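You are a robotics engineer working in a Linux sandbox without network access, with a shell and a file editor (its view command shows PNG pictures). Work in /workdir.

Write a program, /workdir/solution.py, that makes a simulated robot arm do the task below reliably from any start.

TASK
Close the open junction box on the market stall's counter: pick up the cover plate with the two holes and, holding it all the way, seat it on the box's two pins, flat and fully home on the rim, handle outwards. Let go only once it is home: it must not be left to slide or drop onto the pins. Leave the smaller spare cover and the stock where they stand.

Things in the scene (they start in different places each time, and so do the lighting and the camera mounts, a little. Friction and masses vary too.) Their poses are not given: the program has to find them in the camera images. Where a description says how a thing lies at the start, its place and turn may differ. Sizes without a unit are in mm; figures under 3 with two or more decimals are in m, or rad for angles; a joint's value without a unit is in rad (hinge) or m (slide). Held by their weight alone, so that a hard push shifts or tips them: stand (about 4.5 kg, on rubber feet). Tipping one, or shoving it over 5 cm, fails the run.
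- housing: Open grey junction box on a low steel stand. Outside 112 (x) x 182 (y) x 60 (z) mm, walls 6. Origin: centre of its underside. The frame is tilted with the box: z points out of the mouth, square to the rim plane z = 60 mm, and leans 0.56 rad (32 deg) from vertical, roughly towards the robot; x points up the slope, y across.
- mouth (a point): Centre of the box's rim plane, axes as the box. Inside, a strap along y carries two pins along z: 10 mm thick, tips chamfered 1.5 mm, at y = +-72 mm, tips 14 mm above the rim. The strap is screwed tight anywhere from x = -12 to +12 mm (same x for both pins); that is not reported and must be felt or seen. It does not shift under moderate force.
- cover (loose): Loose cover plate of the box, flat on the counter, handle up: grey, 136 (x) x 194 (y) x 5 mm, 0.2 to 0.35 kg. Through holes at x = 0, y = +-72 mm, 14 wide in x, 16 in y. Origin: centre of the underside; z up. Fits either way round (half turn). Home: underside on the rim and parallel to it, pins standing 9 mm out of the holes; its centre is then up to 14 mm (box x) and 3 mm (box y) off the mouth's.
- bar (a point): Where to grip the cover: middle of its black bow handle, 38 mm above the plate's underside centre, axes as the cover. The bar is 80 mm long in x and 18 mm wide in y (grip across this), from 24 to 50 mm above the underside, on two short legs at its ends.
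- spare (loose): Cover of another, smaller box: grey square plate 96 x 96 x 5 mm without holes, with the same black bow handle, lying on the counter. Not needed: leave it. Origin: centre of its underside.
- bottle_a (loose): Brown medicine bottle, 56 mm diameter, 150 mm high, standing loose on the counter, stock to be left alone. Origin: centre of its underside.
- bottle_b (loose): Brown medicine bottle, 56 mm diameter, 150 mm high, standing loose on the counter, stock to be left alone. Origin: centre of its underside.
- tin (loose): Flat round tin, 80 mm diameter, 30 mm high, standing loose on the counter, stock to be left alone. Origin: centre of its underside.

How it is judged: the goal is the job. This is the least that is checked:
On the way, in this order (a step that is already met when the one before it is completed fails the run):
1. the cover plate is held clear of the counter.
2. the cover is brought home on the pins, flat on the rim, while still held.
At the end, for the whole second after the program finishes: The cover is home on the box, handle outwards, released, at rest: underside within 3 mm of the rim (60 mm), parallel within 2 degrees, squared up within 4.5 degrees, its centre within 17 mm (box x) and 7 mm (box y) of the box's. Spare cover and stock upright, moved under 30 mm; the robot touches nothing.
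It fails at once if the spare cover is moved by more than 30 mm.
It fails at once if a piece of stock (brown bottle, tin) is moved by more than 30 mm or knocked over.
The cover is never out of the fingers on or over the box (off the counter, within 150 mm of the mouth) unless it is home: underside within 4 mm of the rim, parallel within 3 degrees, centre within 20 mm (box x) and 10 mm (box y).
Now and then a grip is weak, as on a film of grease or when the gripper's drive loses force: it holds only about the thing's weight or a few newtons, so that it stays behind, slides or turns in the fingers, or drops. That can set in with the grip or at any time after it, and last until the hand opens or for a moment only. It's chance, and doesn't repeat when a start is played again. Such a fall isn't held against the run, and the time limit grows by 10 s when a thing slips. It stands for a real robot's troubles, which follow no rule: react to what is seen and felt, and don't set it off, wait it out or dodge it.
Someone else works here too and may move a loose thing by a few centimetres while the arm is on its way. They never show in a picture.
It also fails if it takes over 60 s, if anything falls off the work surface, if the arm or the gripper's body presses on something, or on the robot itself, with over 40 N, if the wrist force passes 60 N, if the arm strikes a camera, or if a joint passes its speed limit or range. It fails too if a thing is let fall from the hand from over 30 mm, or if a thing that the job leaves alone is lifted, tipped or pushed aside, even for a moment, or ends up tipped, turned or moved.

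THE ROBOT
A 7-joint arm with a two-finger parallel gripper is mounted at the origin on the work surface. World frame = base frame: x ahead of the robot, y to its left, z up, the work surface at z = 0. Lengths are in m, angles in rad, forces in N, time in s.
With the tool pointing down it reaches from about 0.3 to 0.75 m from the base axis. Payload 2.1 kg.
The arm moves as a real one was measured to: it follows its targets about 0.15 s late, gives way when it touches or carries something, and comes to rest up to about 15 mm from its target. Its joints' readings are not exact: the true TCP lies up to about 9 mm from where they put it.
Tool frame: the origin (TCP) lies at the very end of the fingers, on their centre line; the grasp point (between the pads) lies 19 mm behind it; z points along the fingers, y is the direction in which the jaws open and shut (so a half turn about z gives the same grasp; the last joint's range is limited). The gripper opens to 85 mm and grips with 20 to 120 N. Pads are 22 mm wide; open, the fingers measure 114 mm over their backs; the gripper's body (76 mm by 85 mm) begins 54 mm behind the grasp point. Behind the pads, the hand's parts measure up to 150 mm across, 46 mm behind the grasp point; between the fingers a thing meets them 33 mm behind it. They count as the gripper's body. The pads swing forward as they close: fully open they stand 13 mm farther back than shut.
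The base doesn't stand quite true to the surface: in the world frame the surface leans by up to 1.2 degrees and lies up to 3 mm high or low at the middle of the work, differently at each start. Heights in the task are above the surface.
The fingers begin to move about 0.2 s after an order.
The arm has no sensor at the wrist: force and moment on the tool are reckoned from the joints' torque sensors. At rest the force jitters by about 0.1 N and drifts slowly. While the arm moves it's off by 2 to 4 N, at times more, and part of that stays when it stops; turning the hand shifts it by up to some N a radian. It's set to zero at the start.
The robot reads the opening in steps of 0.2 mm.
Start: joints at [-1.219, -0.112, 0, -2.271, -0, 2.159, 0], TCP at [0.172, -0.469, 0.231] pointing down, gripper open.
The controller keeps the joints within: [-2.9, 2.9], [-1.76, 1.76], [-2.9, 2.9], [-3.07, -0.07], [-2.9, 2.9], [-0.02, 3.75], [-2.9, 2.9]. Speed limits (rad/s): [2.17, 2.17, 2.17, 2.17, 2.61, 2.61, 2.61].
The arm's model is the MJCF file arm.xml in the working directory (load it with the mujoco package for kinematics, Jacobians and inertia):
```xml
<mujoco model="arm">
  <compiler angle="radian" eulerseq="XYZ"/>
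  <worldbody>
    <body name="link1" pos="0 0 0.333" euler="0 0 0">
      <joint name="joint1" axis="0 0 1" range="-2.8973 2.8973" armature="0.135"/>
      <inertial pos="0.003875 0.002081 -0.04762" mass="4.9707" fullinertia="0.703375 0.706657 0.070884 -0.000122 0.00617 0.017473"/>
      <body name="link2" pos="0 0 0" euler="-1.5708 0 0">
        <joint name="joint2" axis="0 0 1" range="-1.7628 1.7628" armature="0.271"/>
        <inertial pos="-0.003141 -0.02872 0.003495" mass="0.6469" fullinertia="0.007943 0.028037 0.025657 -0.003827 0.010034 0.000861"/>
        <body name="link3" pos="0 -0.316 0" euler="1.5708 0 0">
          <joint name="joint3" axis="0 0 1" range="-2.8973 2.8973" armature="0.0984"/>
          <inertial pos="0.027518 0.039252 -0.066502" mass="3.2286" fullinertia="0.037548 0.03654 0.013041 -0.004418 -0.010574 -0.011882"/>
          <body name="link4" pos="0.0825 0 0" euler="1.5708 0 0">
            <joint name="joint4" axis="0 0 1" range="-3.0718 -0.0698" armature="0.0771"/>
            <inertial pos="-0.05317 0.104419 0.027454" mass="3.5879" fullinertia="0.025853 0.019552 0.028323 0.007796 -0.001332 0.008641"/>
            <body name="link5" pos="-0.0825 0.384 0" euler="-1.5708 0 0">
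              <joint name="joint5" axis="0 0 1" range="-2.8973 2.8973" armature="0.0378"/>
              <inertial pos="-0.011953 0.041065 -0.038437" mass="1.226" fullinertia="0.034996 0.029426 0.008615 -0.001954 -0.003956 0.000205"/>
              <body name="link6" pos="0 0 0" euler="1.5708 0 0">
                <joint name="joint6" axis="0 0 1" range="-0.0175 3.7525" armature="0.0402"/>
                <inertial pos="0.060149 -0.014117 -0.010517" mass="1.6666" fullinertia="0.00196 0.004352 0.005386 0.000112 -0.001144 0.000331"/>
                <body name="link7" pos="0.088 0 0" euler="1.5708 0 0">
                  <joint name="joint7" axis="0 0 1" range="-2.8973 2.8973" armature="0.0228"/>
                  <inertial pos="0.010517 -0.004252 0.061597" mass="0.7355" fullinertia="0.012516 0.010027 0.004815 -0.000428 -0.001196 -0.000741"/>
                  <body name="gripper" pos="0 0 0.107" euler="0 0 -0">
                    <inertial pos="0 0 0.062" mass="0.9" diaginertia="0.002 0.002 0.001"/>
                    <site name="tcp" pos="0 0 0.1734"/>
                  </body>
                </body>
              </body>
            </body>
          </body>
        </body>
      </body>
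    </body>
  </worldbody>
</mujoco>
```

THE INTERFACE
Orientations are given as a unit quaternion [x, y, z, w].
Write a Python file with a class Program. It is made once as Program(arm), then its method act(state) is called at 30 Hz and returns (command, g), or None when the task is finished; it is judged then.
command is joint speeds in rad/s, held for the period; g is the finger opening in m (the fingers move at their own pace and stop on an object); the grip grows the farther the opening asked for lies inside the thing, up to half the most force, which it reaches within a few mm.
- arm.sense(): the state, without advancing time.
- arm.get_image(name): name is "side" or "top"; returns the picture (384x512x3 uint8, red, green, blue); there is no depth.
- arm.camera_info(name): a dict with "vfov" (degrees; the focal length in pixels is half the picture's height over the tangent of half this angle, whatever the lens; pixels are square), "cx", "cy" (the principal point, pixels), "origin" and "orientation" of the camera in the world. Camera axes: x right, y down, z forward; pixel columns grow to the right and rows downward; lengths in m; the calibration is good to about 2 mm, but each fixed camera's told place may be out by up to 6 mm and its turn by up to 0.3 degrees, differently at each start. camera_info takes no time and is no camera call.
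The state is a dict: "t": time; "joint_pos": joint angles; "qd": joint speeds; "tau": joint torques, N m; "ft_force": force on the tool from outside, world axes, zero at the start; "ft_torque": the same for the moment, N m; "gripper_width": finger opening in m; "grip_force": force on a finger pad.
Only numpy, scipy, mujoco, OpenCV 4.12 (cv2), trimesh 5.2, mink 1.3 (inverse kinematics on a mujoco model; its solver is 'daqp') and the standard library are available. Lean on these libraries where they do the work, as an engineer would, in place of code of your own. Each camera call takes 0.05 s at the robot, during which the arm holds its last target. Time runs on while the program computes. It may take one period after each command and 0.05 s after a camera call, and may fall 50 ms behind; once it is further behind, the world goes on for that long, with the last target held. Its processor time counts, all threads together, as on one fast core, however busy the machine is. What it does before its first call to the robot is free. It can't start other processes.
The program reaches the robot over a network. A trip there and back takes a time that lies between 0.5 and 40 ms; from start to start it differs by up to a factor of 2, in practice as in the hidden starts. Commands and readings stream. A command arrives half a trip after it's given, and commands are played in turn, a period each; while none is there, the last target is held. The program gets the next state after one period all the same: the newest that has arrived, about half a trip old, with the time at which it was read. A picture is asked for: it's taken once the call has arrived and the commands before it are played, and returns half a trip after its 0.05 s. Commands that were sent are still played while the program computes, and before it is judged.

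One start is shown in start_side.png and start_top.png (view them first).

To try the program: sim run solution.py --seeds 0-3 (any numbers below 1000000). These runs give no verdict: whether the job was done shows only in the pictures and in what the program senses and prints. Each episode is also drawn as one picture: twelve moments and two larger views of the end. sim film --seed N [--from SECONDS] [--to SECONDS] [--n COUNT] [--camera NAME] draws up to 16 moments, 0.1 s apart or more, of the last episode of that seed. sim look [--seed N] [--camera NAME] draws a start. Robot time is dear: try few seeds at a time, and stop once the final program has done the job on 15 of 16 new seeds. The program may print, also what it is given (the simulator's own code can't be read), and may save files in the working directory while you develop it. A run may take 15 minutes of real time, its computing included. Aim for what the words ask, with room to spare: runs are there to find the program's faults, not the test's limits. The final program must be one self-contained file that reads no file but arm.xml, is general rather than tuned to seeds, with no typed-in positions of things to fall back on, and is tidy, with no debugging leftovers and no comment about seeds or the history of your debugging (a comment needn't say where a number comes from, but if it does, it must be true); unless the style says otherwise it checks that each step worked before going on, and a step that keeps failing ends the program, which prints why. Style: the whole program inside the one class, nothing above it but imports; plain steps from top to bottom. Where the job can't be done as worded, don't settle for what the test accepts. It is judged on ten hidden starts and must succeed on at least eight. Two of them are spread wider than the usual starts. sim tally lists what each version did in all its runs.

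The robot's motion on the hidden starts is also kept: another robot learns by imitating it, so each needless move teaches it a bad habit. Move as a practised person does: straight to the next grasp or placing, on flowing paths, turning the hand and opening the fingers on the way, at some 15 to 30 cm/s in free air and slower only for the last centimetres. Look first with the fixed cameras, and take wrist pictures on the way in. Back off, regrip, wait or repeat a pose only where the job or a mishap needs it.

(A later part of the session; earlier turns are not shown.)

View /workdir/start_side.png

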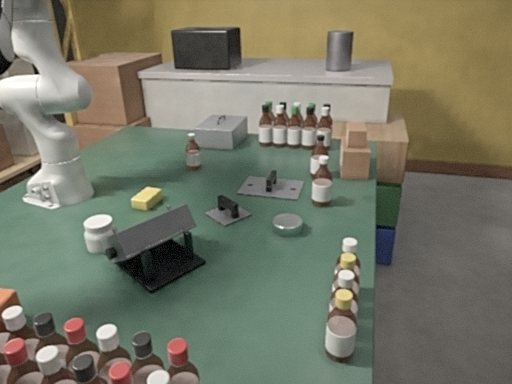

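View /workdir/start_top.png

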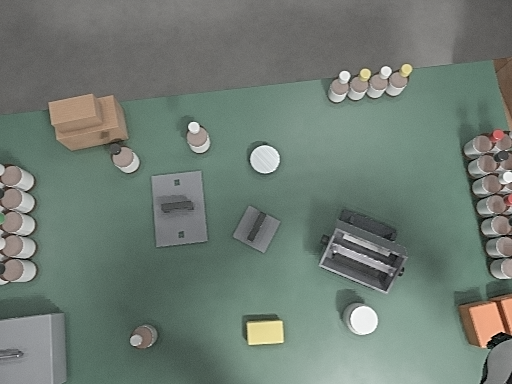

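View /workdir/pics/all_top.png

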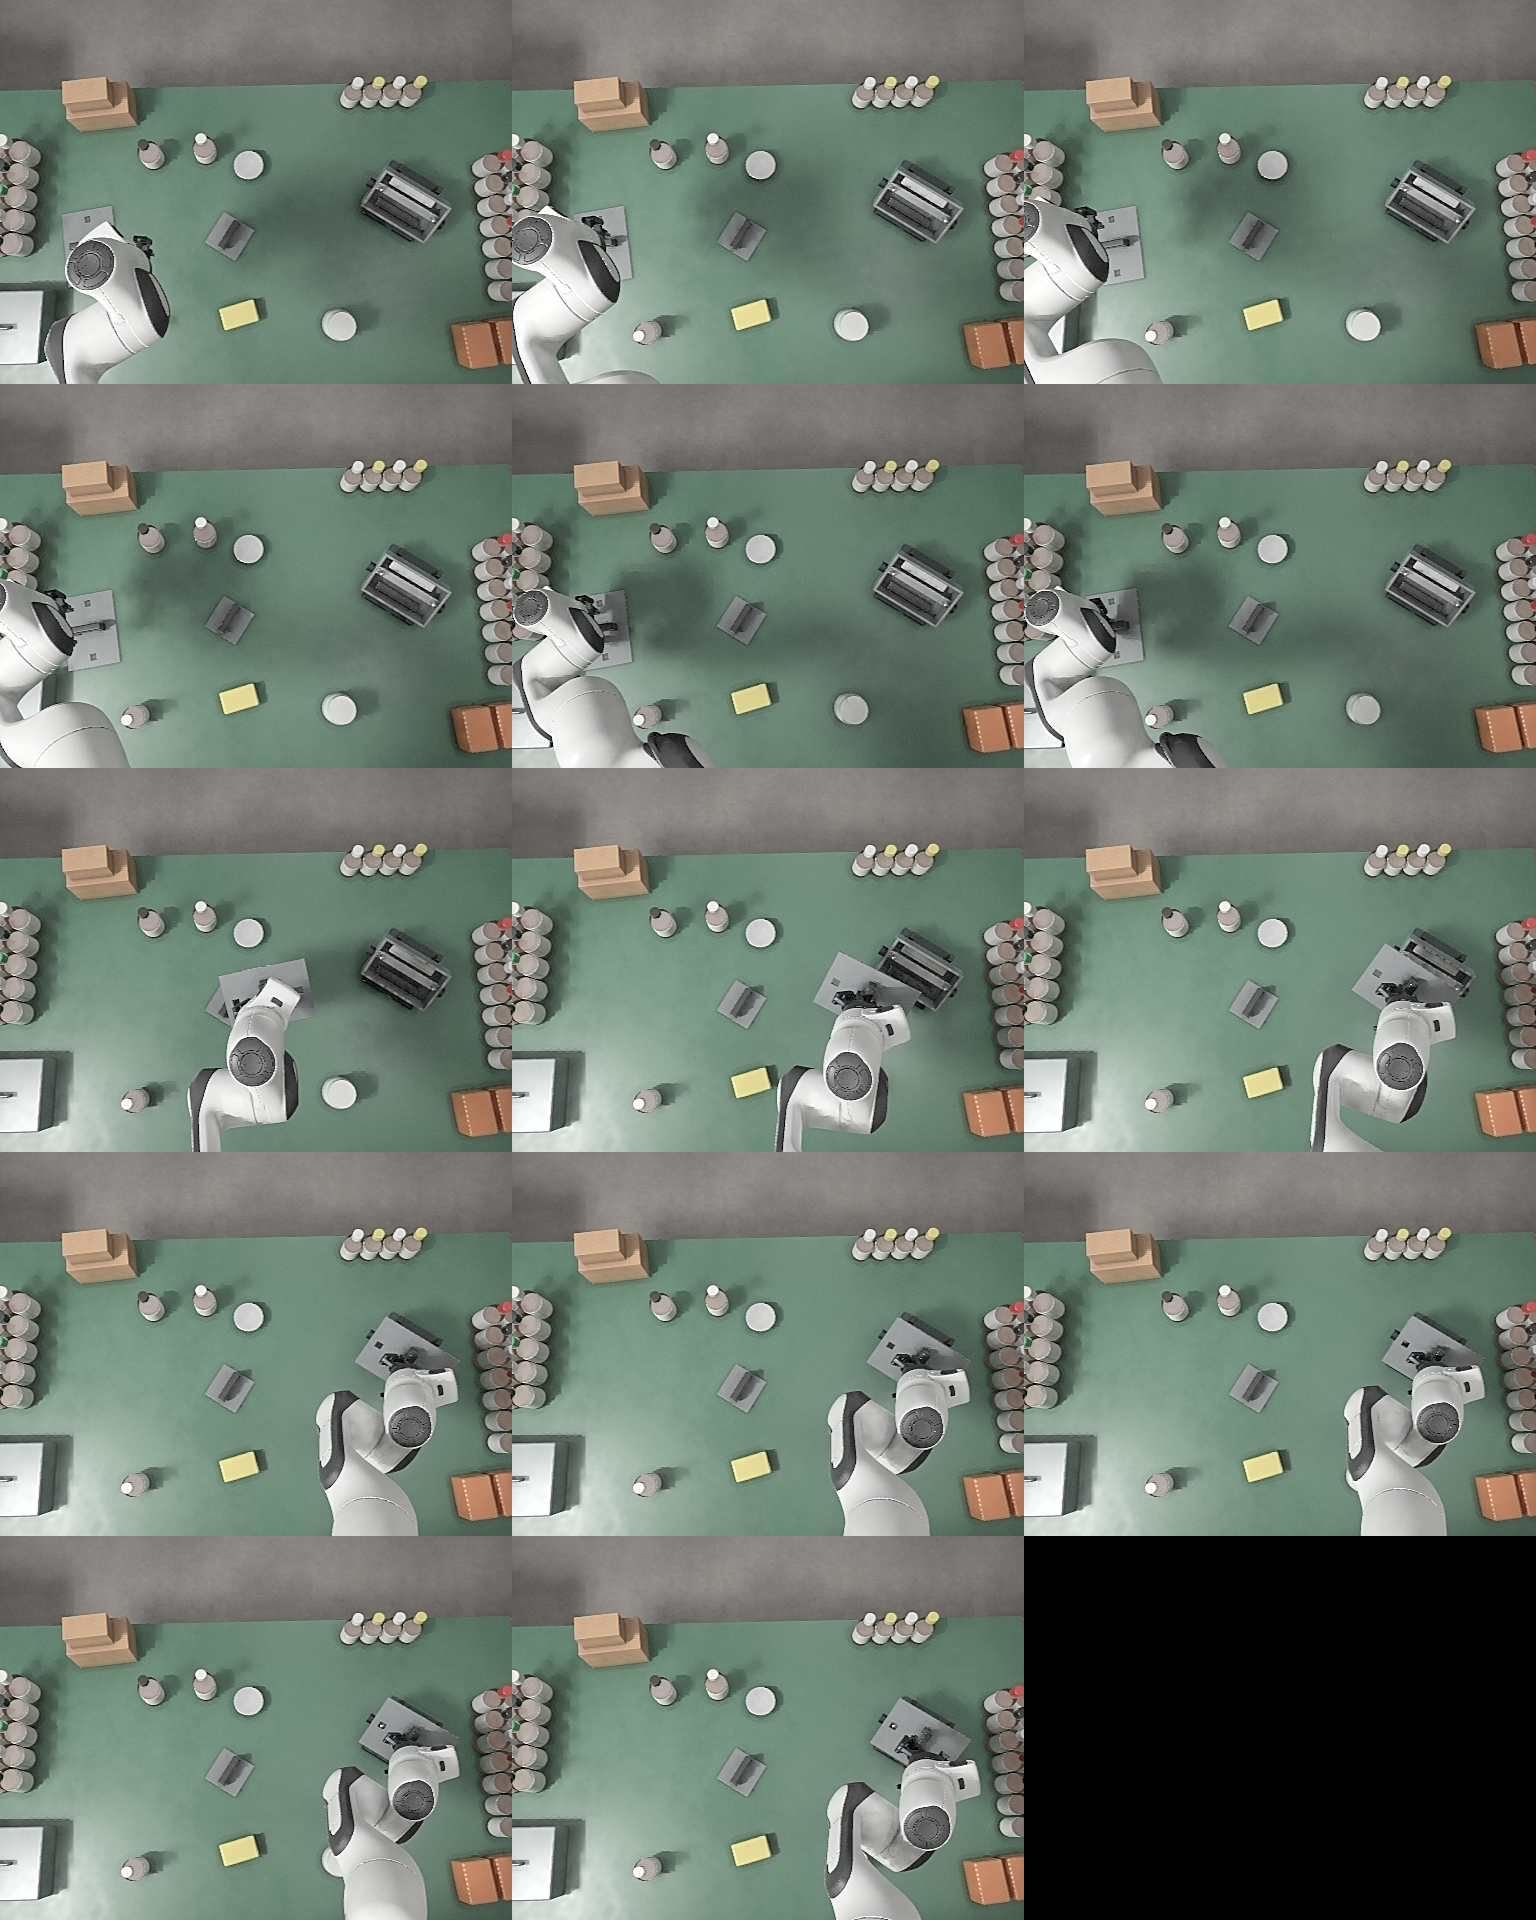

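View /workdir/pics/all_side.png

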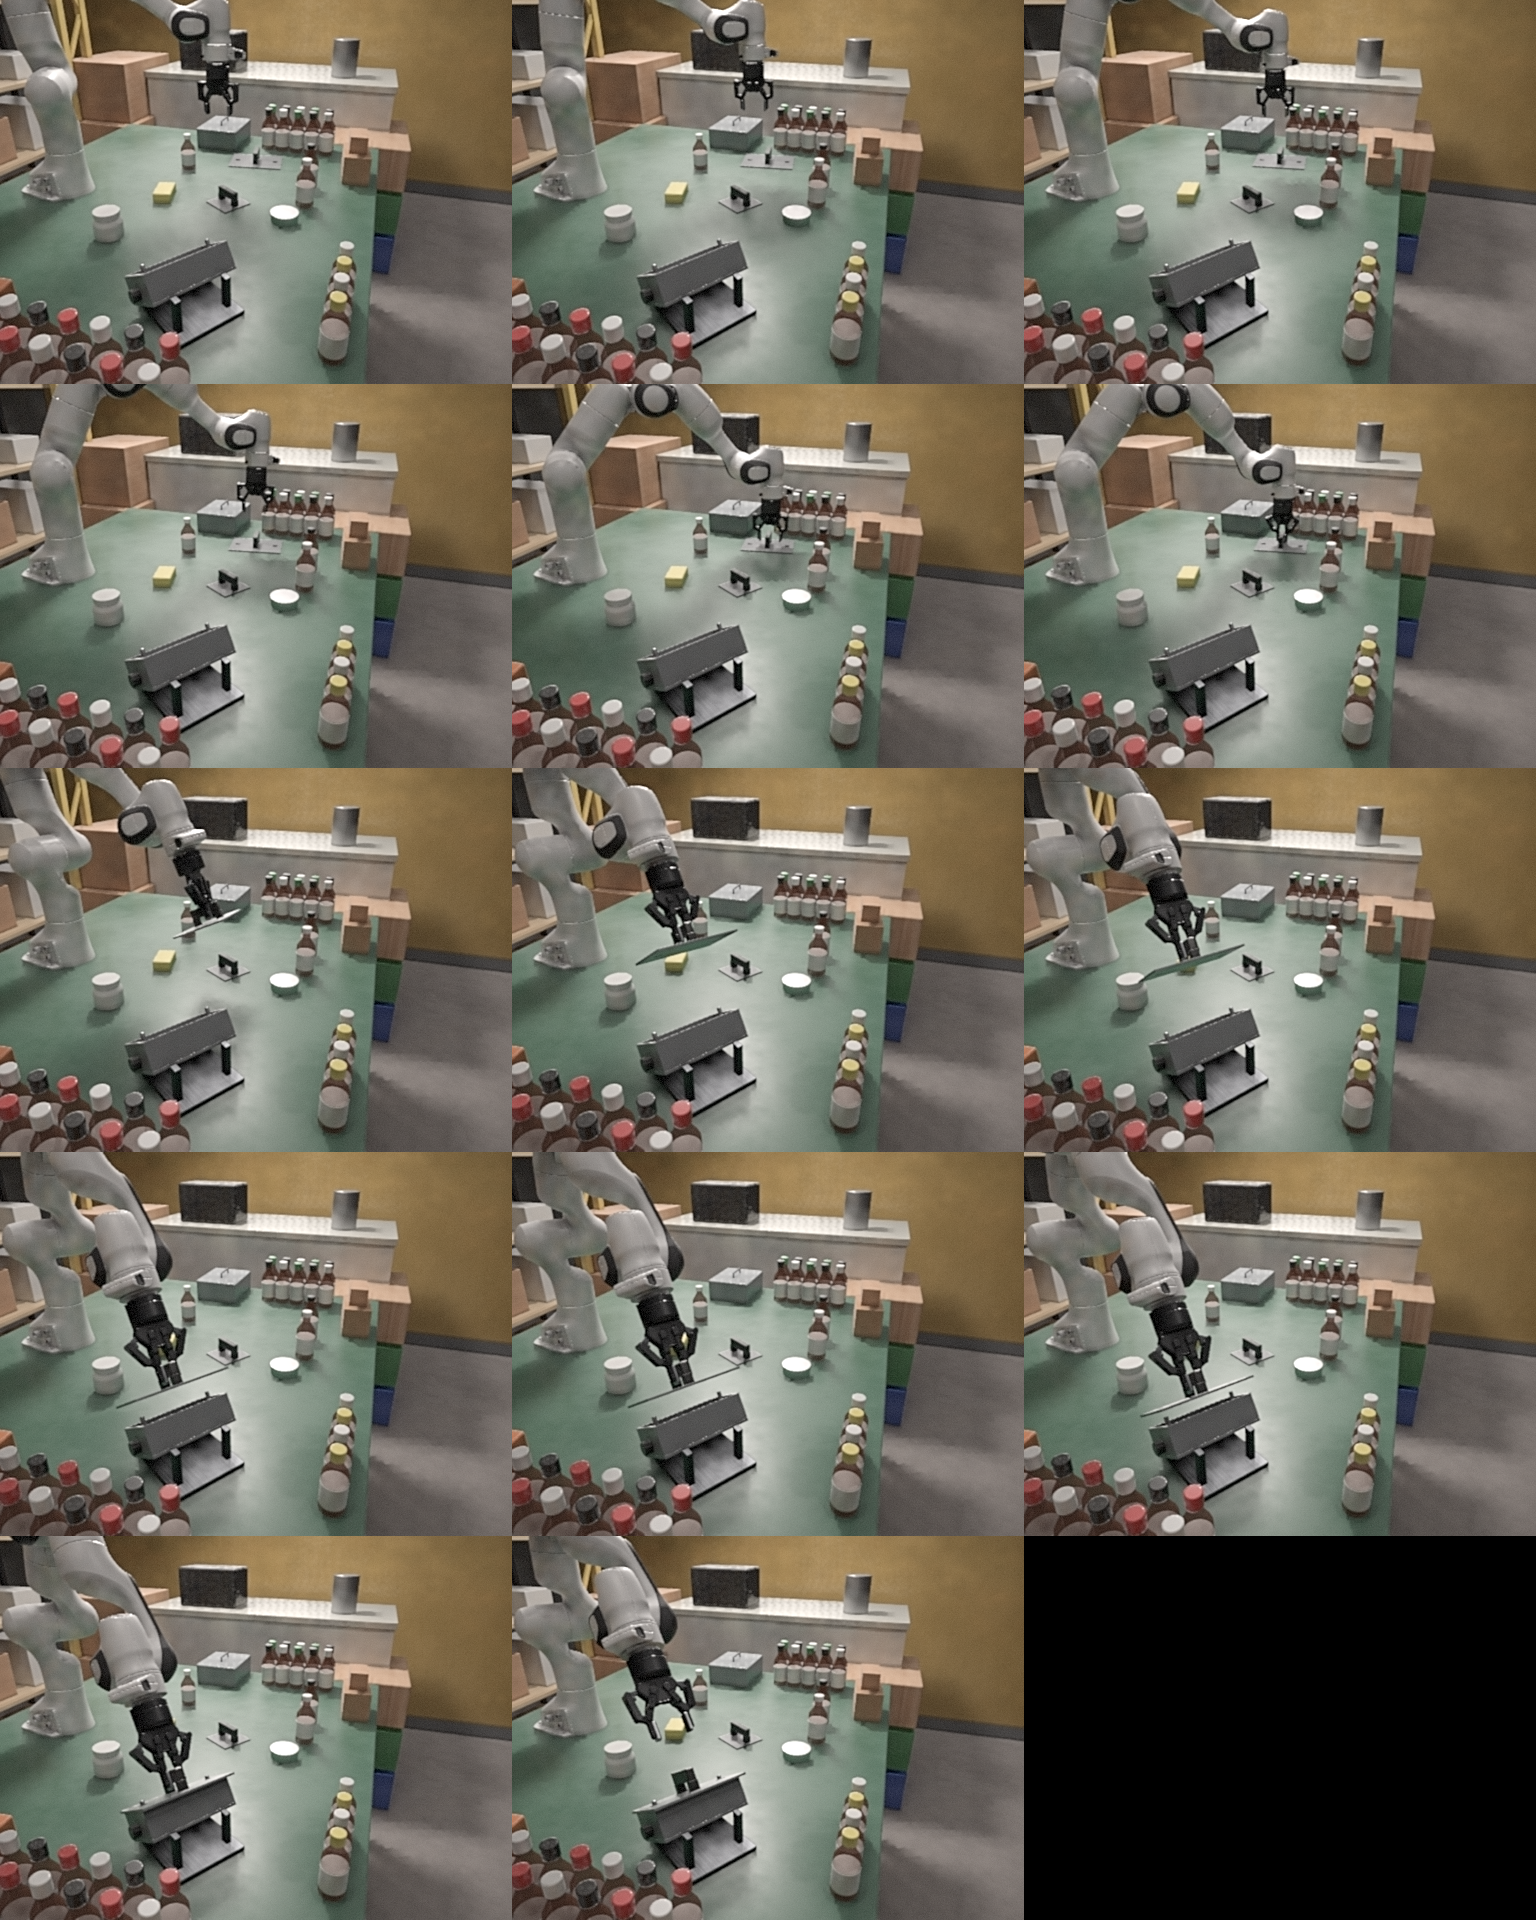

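```bash
cd /workdir; cat > kin.py <<'E'
import mujoco,numpy as np,pickle,glob
from scipy.optimize import least_squares
from scipy.spatial.transform import Rotation as Ro
np.set_printoptions(precision=2,suppress=True,linewidth=200)
m=mujoco.MjModel.from_xml_path('arm.xml');d=mujoco.MjData(m)
def fk(q):
    d.qpos[:]=q;mujoco.mj_kinematics(m,d);return d.site_xmat[0].reshape(3,3).copy(),d.site_xpos[0].copy()
for r,yaw in((.40,0),(.44,.25),(.44,-.25),(.5,0),(.56,0)):
  for pitch in (0,.25):
    Rb=Ro.from_euler('ZY',[yaw,-.56]).as_matrix();p=np.array([r,0,.09])+Rb@[-.01,0,.022+.035];R=Ro.from_euler('ZY',[yaw,-.56+pitch]).as_matrix()@np.diag([1,-1,-1])
    print(r,yaw,pitch)
    for sg in(1,-1):
      q=np.array([0,-.2,0,-2.9,0,3.2,0])
      for q5 in sg*np.arange(0,1.9,.15):
        def f(q):
            a,b=fk(q);return np.r_[b-p,.3*Ro.from_matrix(a@R.T).as_rotvec(),q[4]-q5]
        s=least_squares(f,q);q=s.x;fk(q)
        if round(abs(q5)/.15)%4==0 and (yaw or sg>0): print('   ',q,'%.0e'%s.cost,'elbow',d.xpos[4],'wrist',d.xpos[6])
log=pickle.load(open(sorted(glob.glob('logs/*'))[-1],'rb'))[0]
print(np.array([l['joint_pos'] for l in log])[::25])
E
python kin.py
```

```bash
cd /workdir; sim film --seed 3 --from 10.0 --to 10.7 --n 4 --camera side
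```

```text
0.4 0 0
    [-0.   -0.51  0.   -3.27 -0.    3.32 -0.  ] 7e-26 elbow [-0.08  0.    0.65] wrist [0.14 0.   0.32]
    [ 0.2  -0.49  0.04 -3.24  0.6   3.33 -0.39] 2e-22 elbow [-0.08 -0.01  0.65] wrist [0.14 0.03 0.33]
    [ 0.49 -0.44 -0.11 -3.14  1.2   3.4  -0.87] 1e-16 elbow [-0.05 -0.04  0.65] wrist [0.16 0.07 0.34]
    [-0.71 -1.04  1.26 -3.1   1.8   2.47 -1.04] 3e-27 elbow [-0.15  0.23  0.51] wrist [0.17 0.08 0.35]
0.4 0 0.25
    [-0.   -0.53  0.   -3.09  0.    2.86 -0.  ] 5e-26 elbow [-0.09  0.    0.65] wrist [0.19 0.   0.37]
    [-0.27 -0.55  0.45 -3.06  0.6   2.81 -0.39] 4e-20 elbow [-0.09  0.06  0.64] wrist [0.2  0.03 0.38]
    [-0.75 -0.81  1.04 -2.98  1.2   2.49 -0.78] 1e-16 elbow [-0.1   0.19  0.58] wrist [0.22 0.06 0.38]
    [-1.16 -2.06  1.44 -2.97  1.8   1.26 -0.85] 7e-29 elbow [-0.04  0.29  0.19] wrist [0.22 0.07 0.38]
0.44 0.25 0
    [ 0.44 -0.41 -0.62 -3.12 -0.    3.29 -0.46] 1e-18 elbow [-0.04 -0.07  0.65] wrist [ 0.18 -0.03  0.33]
    [ 0.57 -0.43 -0.57 -3.09  0.6   3.3  -0.88] 8e-23 elbow [-0.03 -0.07  0.65] wrist [0.2  0.01 0.34]
    [ 0.71 -0.42 -0.57 -2.99  1.2   3.3  -1.37] 1e-20 elbow [-0.02 -0.08  0.65] wrist [0.22 0.03 0.36]
    [ 0.8  -0.38 -0.64 -2.85  1.8   3.31 -1.97] 5e-29 elbow [-0.   -0.07  0.65] wrist [0.27 0.04 0.39]
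    [ 0.44 -0.41 -0.62 -3.12 -0.    3.29 -0.46] 1e-18 elbow [-0.04 -0.07  0.65] wrist [ 0.18 -0.03  0.33]
    [ 0.35 -0.36 -0.72 -3.09 -0.6   3.3  -0.03] 2e-23 elbow [-0.03 -0.07  0.65] wrist [ 0.19 -0.06  0.32]
    [ 0.35 -0.31 -0.84 -2.99 -1.2   3.3   0.46] 1e-20 elbow [-0.02 -0.07  0.65] wrist [ 0.2  -0.1   0.33]
    [ 0.48 -0.27 -0.97 -2.85 -1.8   3.31  1.06] 8e-27 elbow [-0.   -0.08  0.65] wrist [ 0.24 -0.13  0.35]
0.44 0.25 0.25
    [ 0.18 -0.38 -0.28 -2.95  0.    2.88 -0.34] 7e-24 elbow [-0.04 -0.03  0.66] wrist [ 0.24 -0.02  0.37]
    [-0.28 -0.37  0.33 -2.92  0.6   2.82 -0.75] 1e-18 elbow [-0.03  0.04  0.66] wrist [0.25 0.01 0.38]
    [-0.97 -0.65  1.08 -2.84  1.2   2.49 -1.15] 2e-28 elbow [-0.03  0.17  0.61] wrist [0.27 0.04 0.39]
    [-1.39 -1.89  1.38 -2.83  1.8   1.31 -1.22] 8e-29 elbow [0.03 0.31 0.25] wrist [0.27 0.04 0.39]
    [ 0.18 -0.38 -0.28 -2.95  0.    2.88 -0.34] 7e-24 elbow [-0.04 -0.03  0.66] wrist [ 0.24 -0.02  0.37]
    [ 0.56 -0.46 -0.79 -2.92 -0.6   2.82  0.07] 3e-21 elbow [-0.04 -0.1   0.64] wrist [ 0.24 -0.06  0.37]
    [ 0.95 -0.81 -1.26 -2.84 -1.2   2.49  0.47] 2e-16 elbow [-0.06 -0.22  0.57] wrist [ 0.26 -0.09  0.38]
    [ 1.22 -2.08 -1.44 -2.83 -1.8   1.31  0.54] 7e-30 elbow [-0.02 -0.29  0.19] wrist [ 0.26 -0.09  0.38]
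0.44 -0.25 0
    [-0.44 -0.41  0.62 -3.12 -0.    3.29  0.46] 1e-18 elbow [-0.04  0.07  0.65] wrist [0.18 0.03 0.33]
    [-0.35 -0.36  0.72 -3.09  0.6   3.3   0.03] 2e-23 elbow [-0.03  0.07  0.65] wrist [0.19 0.06 0.32]
    [-0.35 -0.31  0.84 -2.99  1.2   3.3  -0.46] 1e-20 elbow [-0.02  0.07  0.65] wrist [0.2  0.1  0.33]
    [-0.48 -0.27  0.97 -2.85  1.8   3.31 -1.06] 2e-26 elbow [-0.    0.08  0.65] wrist [0.24 0.13 0.35]
    [-0.44 -0.41  0.62 -3.12 -0.    3.29  0.46] 1e-18 elbow [-0.04  0.07  0.65] wrist [0.18 0.03 0.33]
    [-0.57 -0.43  0.57 -3.09 -0.6   3.3   0.88] 7e-23 elbow [-0.03  0.07  0.65] wrist [ 0.2  -0.01  0.34]
    [-0.71 -0.42  0.57 -2.99 -1.2   3.3   1.37] 1e-20 elbow [-0.02  0.08  0.65] wrist [ 0.22 -0.03  0.36]
    [-0.8  -0.38  0.64 -2.85 -1.8   3.31  1.97] 3e-29 elbow [-0.    0.07  0.65] wrist [ 0.27 -0.04  0.39]
0.44 -0.25 0.25
    [-0.18 -0.38  0.28 -2.95  0.    2.88  0.34] 8e-24 elbow [-0.04  0.03  0.66] wrist [0.24 0.02 0.37]
    [-0.56 -0.46  0.79 -2.92  0.6   2.82 -0.07] 3e-21 elbow [-0.04  0.1   0.64] wrist [0.24 0.06 0.37]
    [-0.95 -0.81  1.26 -2.84  1.2   2.49 -0.47] 2e-16 elbow [-0.06  0.22  0.57] wrist [0.26 0.09 0.38]
    [-1.22 -2.08  1.44 -2.83  1.8   1.31 -0.54] 2e-30 elbow [-0.02  0.29  0.19] wrist [0.26 0.09 0.38]
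    [-0.18 -0.38  0.28 -2.95  0.    2.88  0.34] 8e-24 elbow [-0.04  0.03  0.66] wrist [0.24 0.02 0.37]
    [ 0.28 -0.37 -0.33 -2.92 -0.6   2.82  0.75] 1e-18 elbow [-0.03 -0.04  0.66] wrist [ 0.25 -0.01  0.38]
    [ 0.97 -0.65 -1.08 -2.84 -1.2   2.49  1.15] 2e-28 elbow [-0.03 -0.17  0.61] wrist [ 0.27 -0.04  0.39]
    [ 1.39 -1.89 -1.38 -2.83 -1.8   1.31  1.22] 5e-29 elbow [ 0.03 -0.31  0.25] wrist [ 0.27 -0.04  0.39]
0.5 0 0
    [-0.   -0.16  0.   -2.96  0.    3.36 -0.  ] 9e-20 elbow [0.03 0.   0.66] wrist [0.24 0.   0.32]
    [ 0.48 -0.16 -0.32 -2.92  0.6   3.37 -0.48] 1e-20 elbow [ 0.04 -0.01  0.66] wrist [0.25 0.04 0.33]
    [ 1.17 -0.2  -0.9  -2.82  1.2   3.44 -1.03] 1e-26 elbow [ 0.06 -0.04  0.65] wrist [0.27 0.08 0.35]
    [-0.82 -0.21  1.09 -2.7   1.8   3.12 -1.48] 2e-16 elbow [0.03 0.07 0.65] wrist [0.31 0.09 0.37]
0.5 0 0.25
    [-0.   -0.19  0.   -2.78  0.    2.91 -0.  ] 9e-16 elbow [0.02 0.   0.66] wrist [0.29 0.   0.37]
    [-0.77 -0.26  0.88 -2.75  0.6   2.85 -0.43] 6e-17 elbow [0.02 0.07 0.65] wrist [0.3  0.04 0.38]
    [-1.22 -0.65  1.36 -2.68  1.2   2.53 -0.83] 2e-29 elbow [0.02 0.19 0.6 ] wrist [0.32 0.06 0.38]
    [-1.45 -1.84  1.4  -2.66  1.8   1.45 -0.89] 6e-17 elbow [0.04 0.32 0.26] wrist [0.32 0.07 0.38]
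0.56 0 0
    [-0.   -0.01  0.   -2.77 -0.    3.32 -0.  ] 1e-23 elbow [0.08 0.   0.65] wrist [0.3  0.   0.32]
    [ 1.62 -0.04 -1.49 -2.74  0.6   3.32 -0.5 ] 9e-18 elbow [ 0.08 -0.    0.65] wrist [0.31 0.04 0.33]
    [ 2.19 -0.06 -1.96 -2.63  1.2   3.32 -1.03] 8e-19 elbow [0.09 0.   0.65] wrist [0.33 0.08 0.35]
    [ 5.5   0.12 -5.26 -2.47  1.8   3.36 -1.66] 2e-24 elbow [ 0.11 -0.01  0.64] wrist [0.38 0.09 0.37]
0.56 0 0.25
    [-0.   -0.03  0.   -2.59 -0.    2.88 -0.  ] 1e-16 elbow [0.07 0.   0.65] wrist [0.35 0.   0.37]
    [-1.45 -0.22  1.52 -2.56  0.6   2.81 -0.43] 7e-17 elbow [0.07 0.07 0.64] wrist [0.36 0.04 0.38]
    [-1.5  -0.67  1.57 -2.49  1.2   2.48 -0.82] 1e-16 elbow [0.07 0.2  0.58] wrist [0.38 0.06 0.38]
    [-1.59 -1.75  1.41 -2.47  1.8   1.52 -0.88] 4e-18 elbow [0.09 0.31 0.29] wrist [0.38 0.07 0.38]
[[-1.22 -0.11  0.   -2.27 -0.    2.16  0.  ]
 [-1.02 -0.33  0.01 -2.51 -0.    2.16  0.04]
 [-0.42 -0.66  0.02 -2.78  0.    2.12 -0.2 ]
 [ 0.22 -0.5   0.02 -2.65 -0.    2.17 -0.68]
 [ 0.57  0.01  0.02 -2.16 -0.    2.2  -1.07]
 [ 0.69  0.55  0.02 -1.74  0.    2.26 -1.03]
 [ 0.7   0.66  0.01 -1.73 -0.01  2.4  -1.01]
 [ 0.7   0.66  0.01 -1.73 -0.01  2.4  -1.01]
 [ 0.7   0.66  0.01 -1.73 -0.01  2.4  -1.01]
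 [ 0.67  0.36 -0.01 -1.76 -0.01  2.15 -1.01]
 [ 0.32 -0.09 -0.02 -2.36 -0.04  2.46 -0.74]
 [-0.16 -0.26 -0.01 -2.68 -0.31  2.88  0.16]
 [-0.56  0.02 -0.01 -2.47 -0.09  3.05  0.15]
 [-0.57  0.27 -0.01 -2.31  0.04  3.15 -0.02]
 [-0.58  0.25 -0.01 -2.32  0.04  3.15 -0.02]
 [-0.59  0.31  0.01 -2.26  0.07  3.16 -0.07]
 [-0.6   0.35  0.02 -2.24  0.07  3.18 -0.07]
 [-0.6   0.39  0.02 -2.21  0.05  3.19 -0.06]
 [-0.61  0.39  0.02 -2.21  0.03  3.19 -0.04]
 [-0.61  0.43  0.02 -2.18  0.03  3.21 -0.04]
 [-0.61  0.29  0.02 -2.25  0.06  3.2  -0.04]]
```

```text
picture: /workdir/pics/part_0_3.png
```

View /workdir/pics/part_0_3.png

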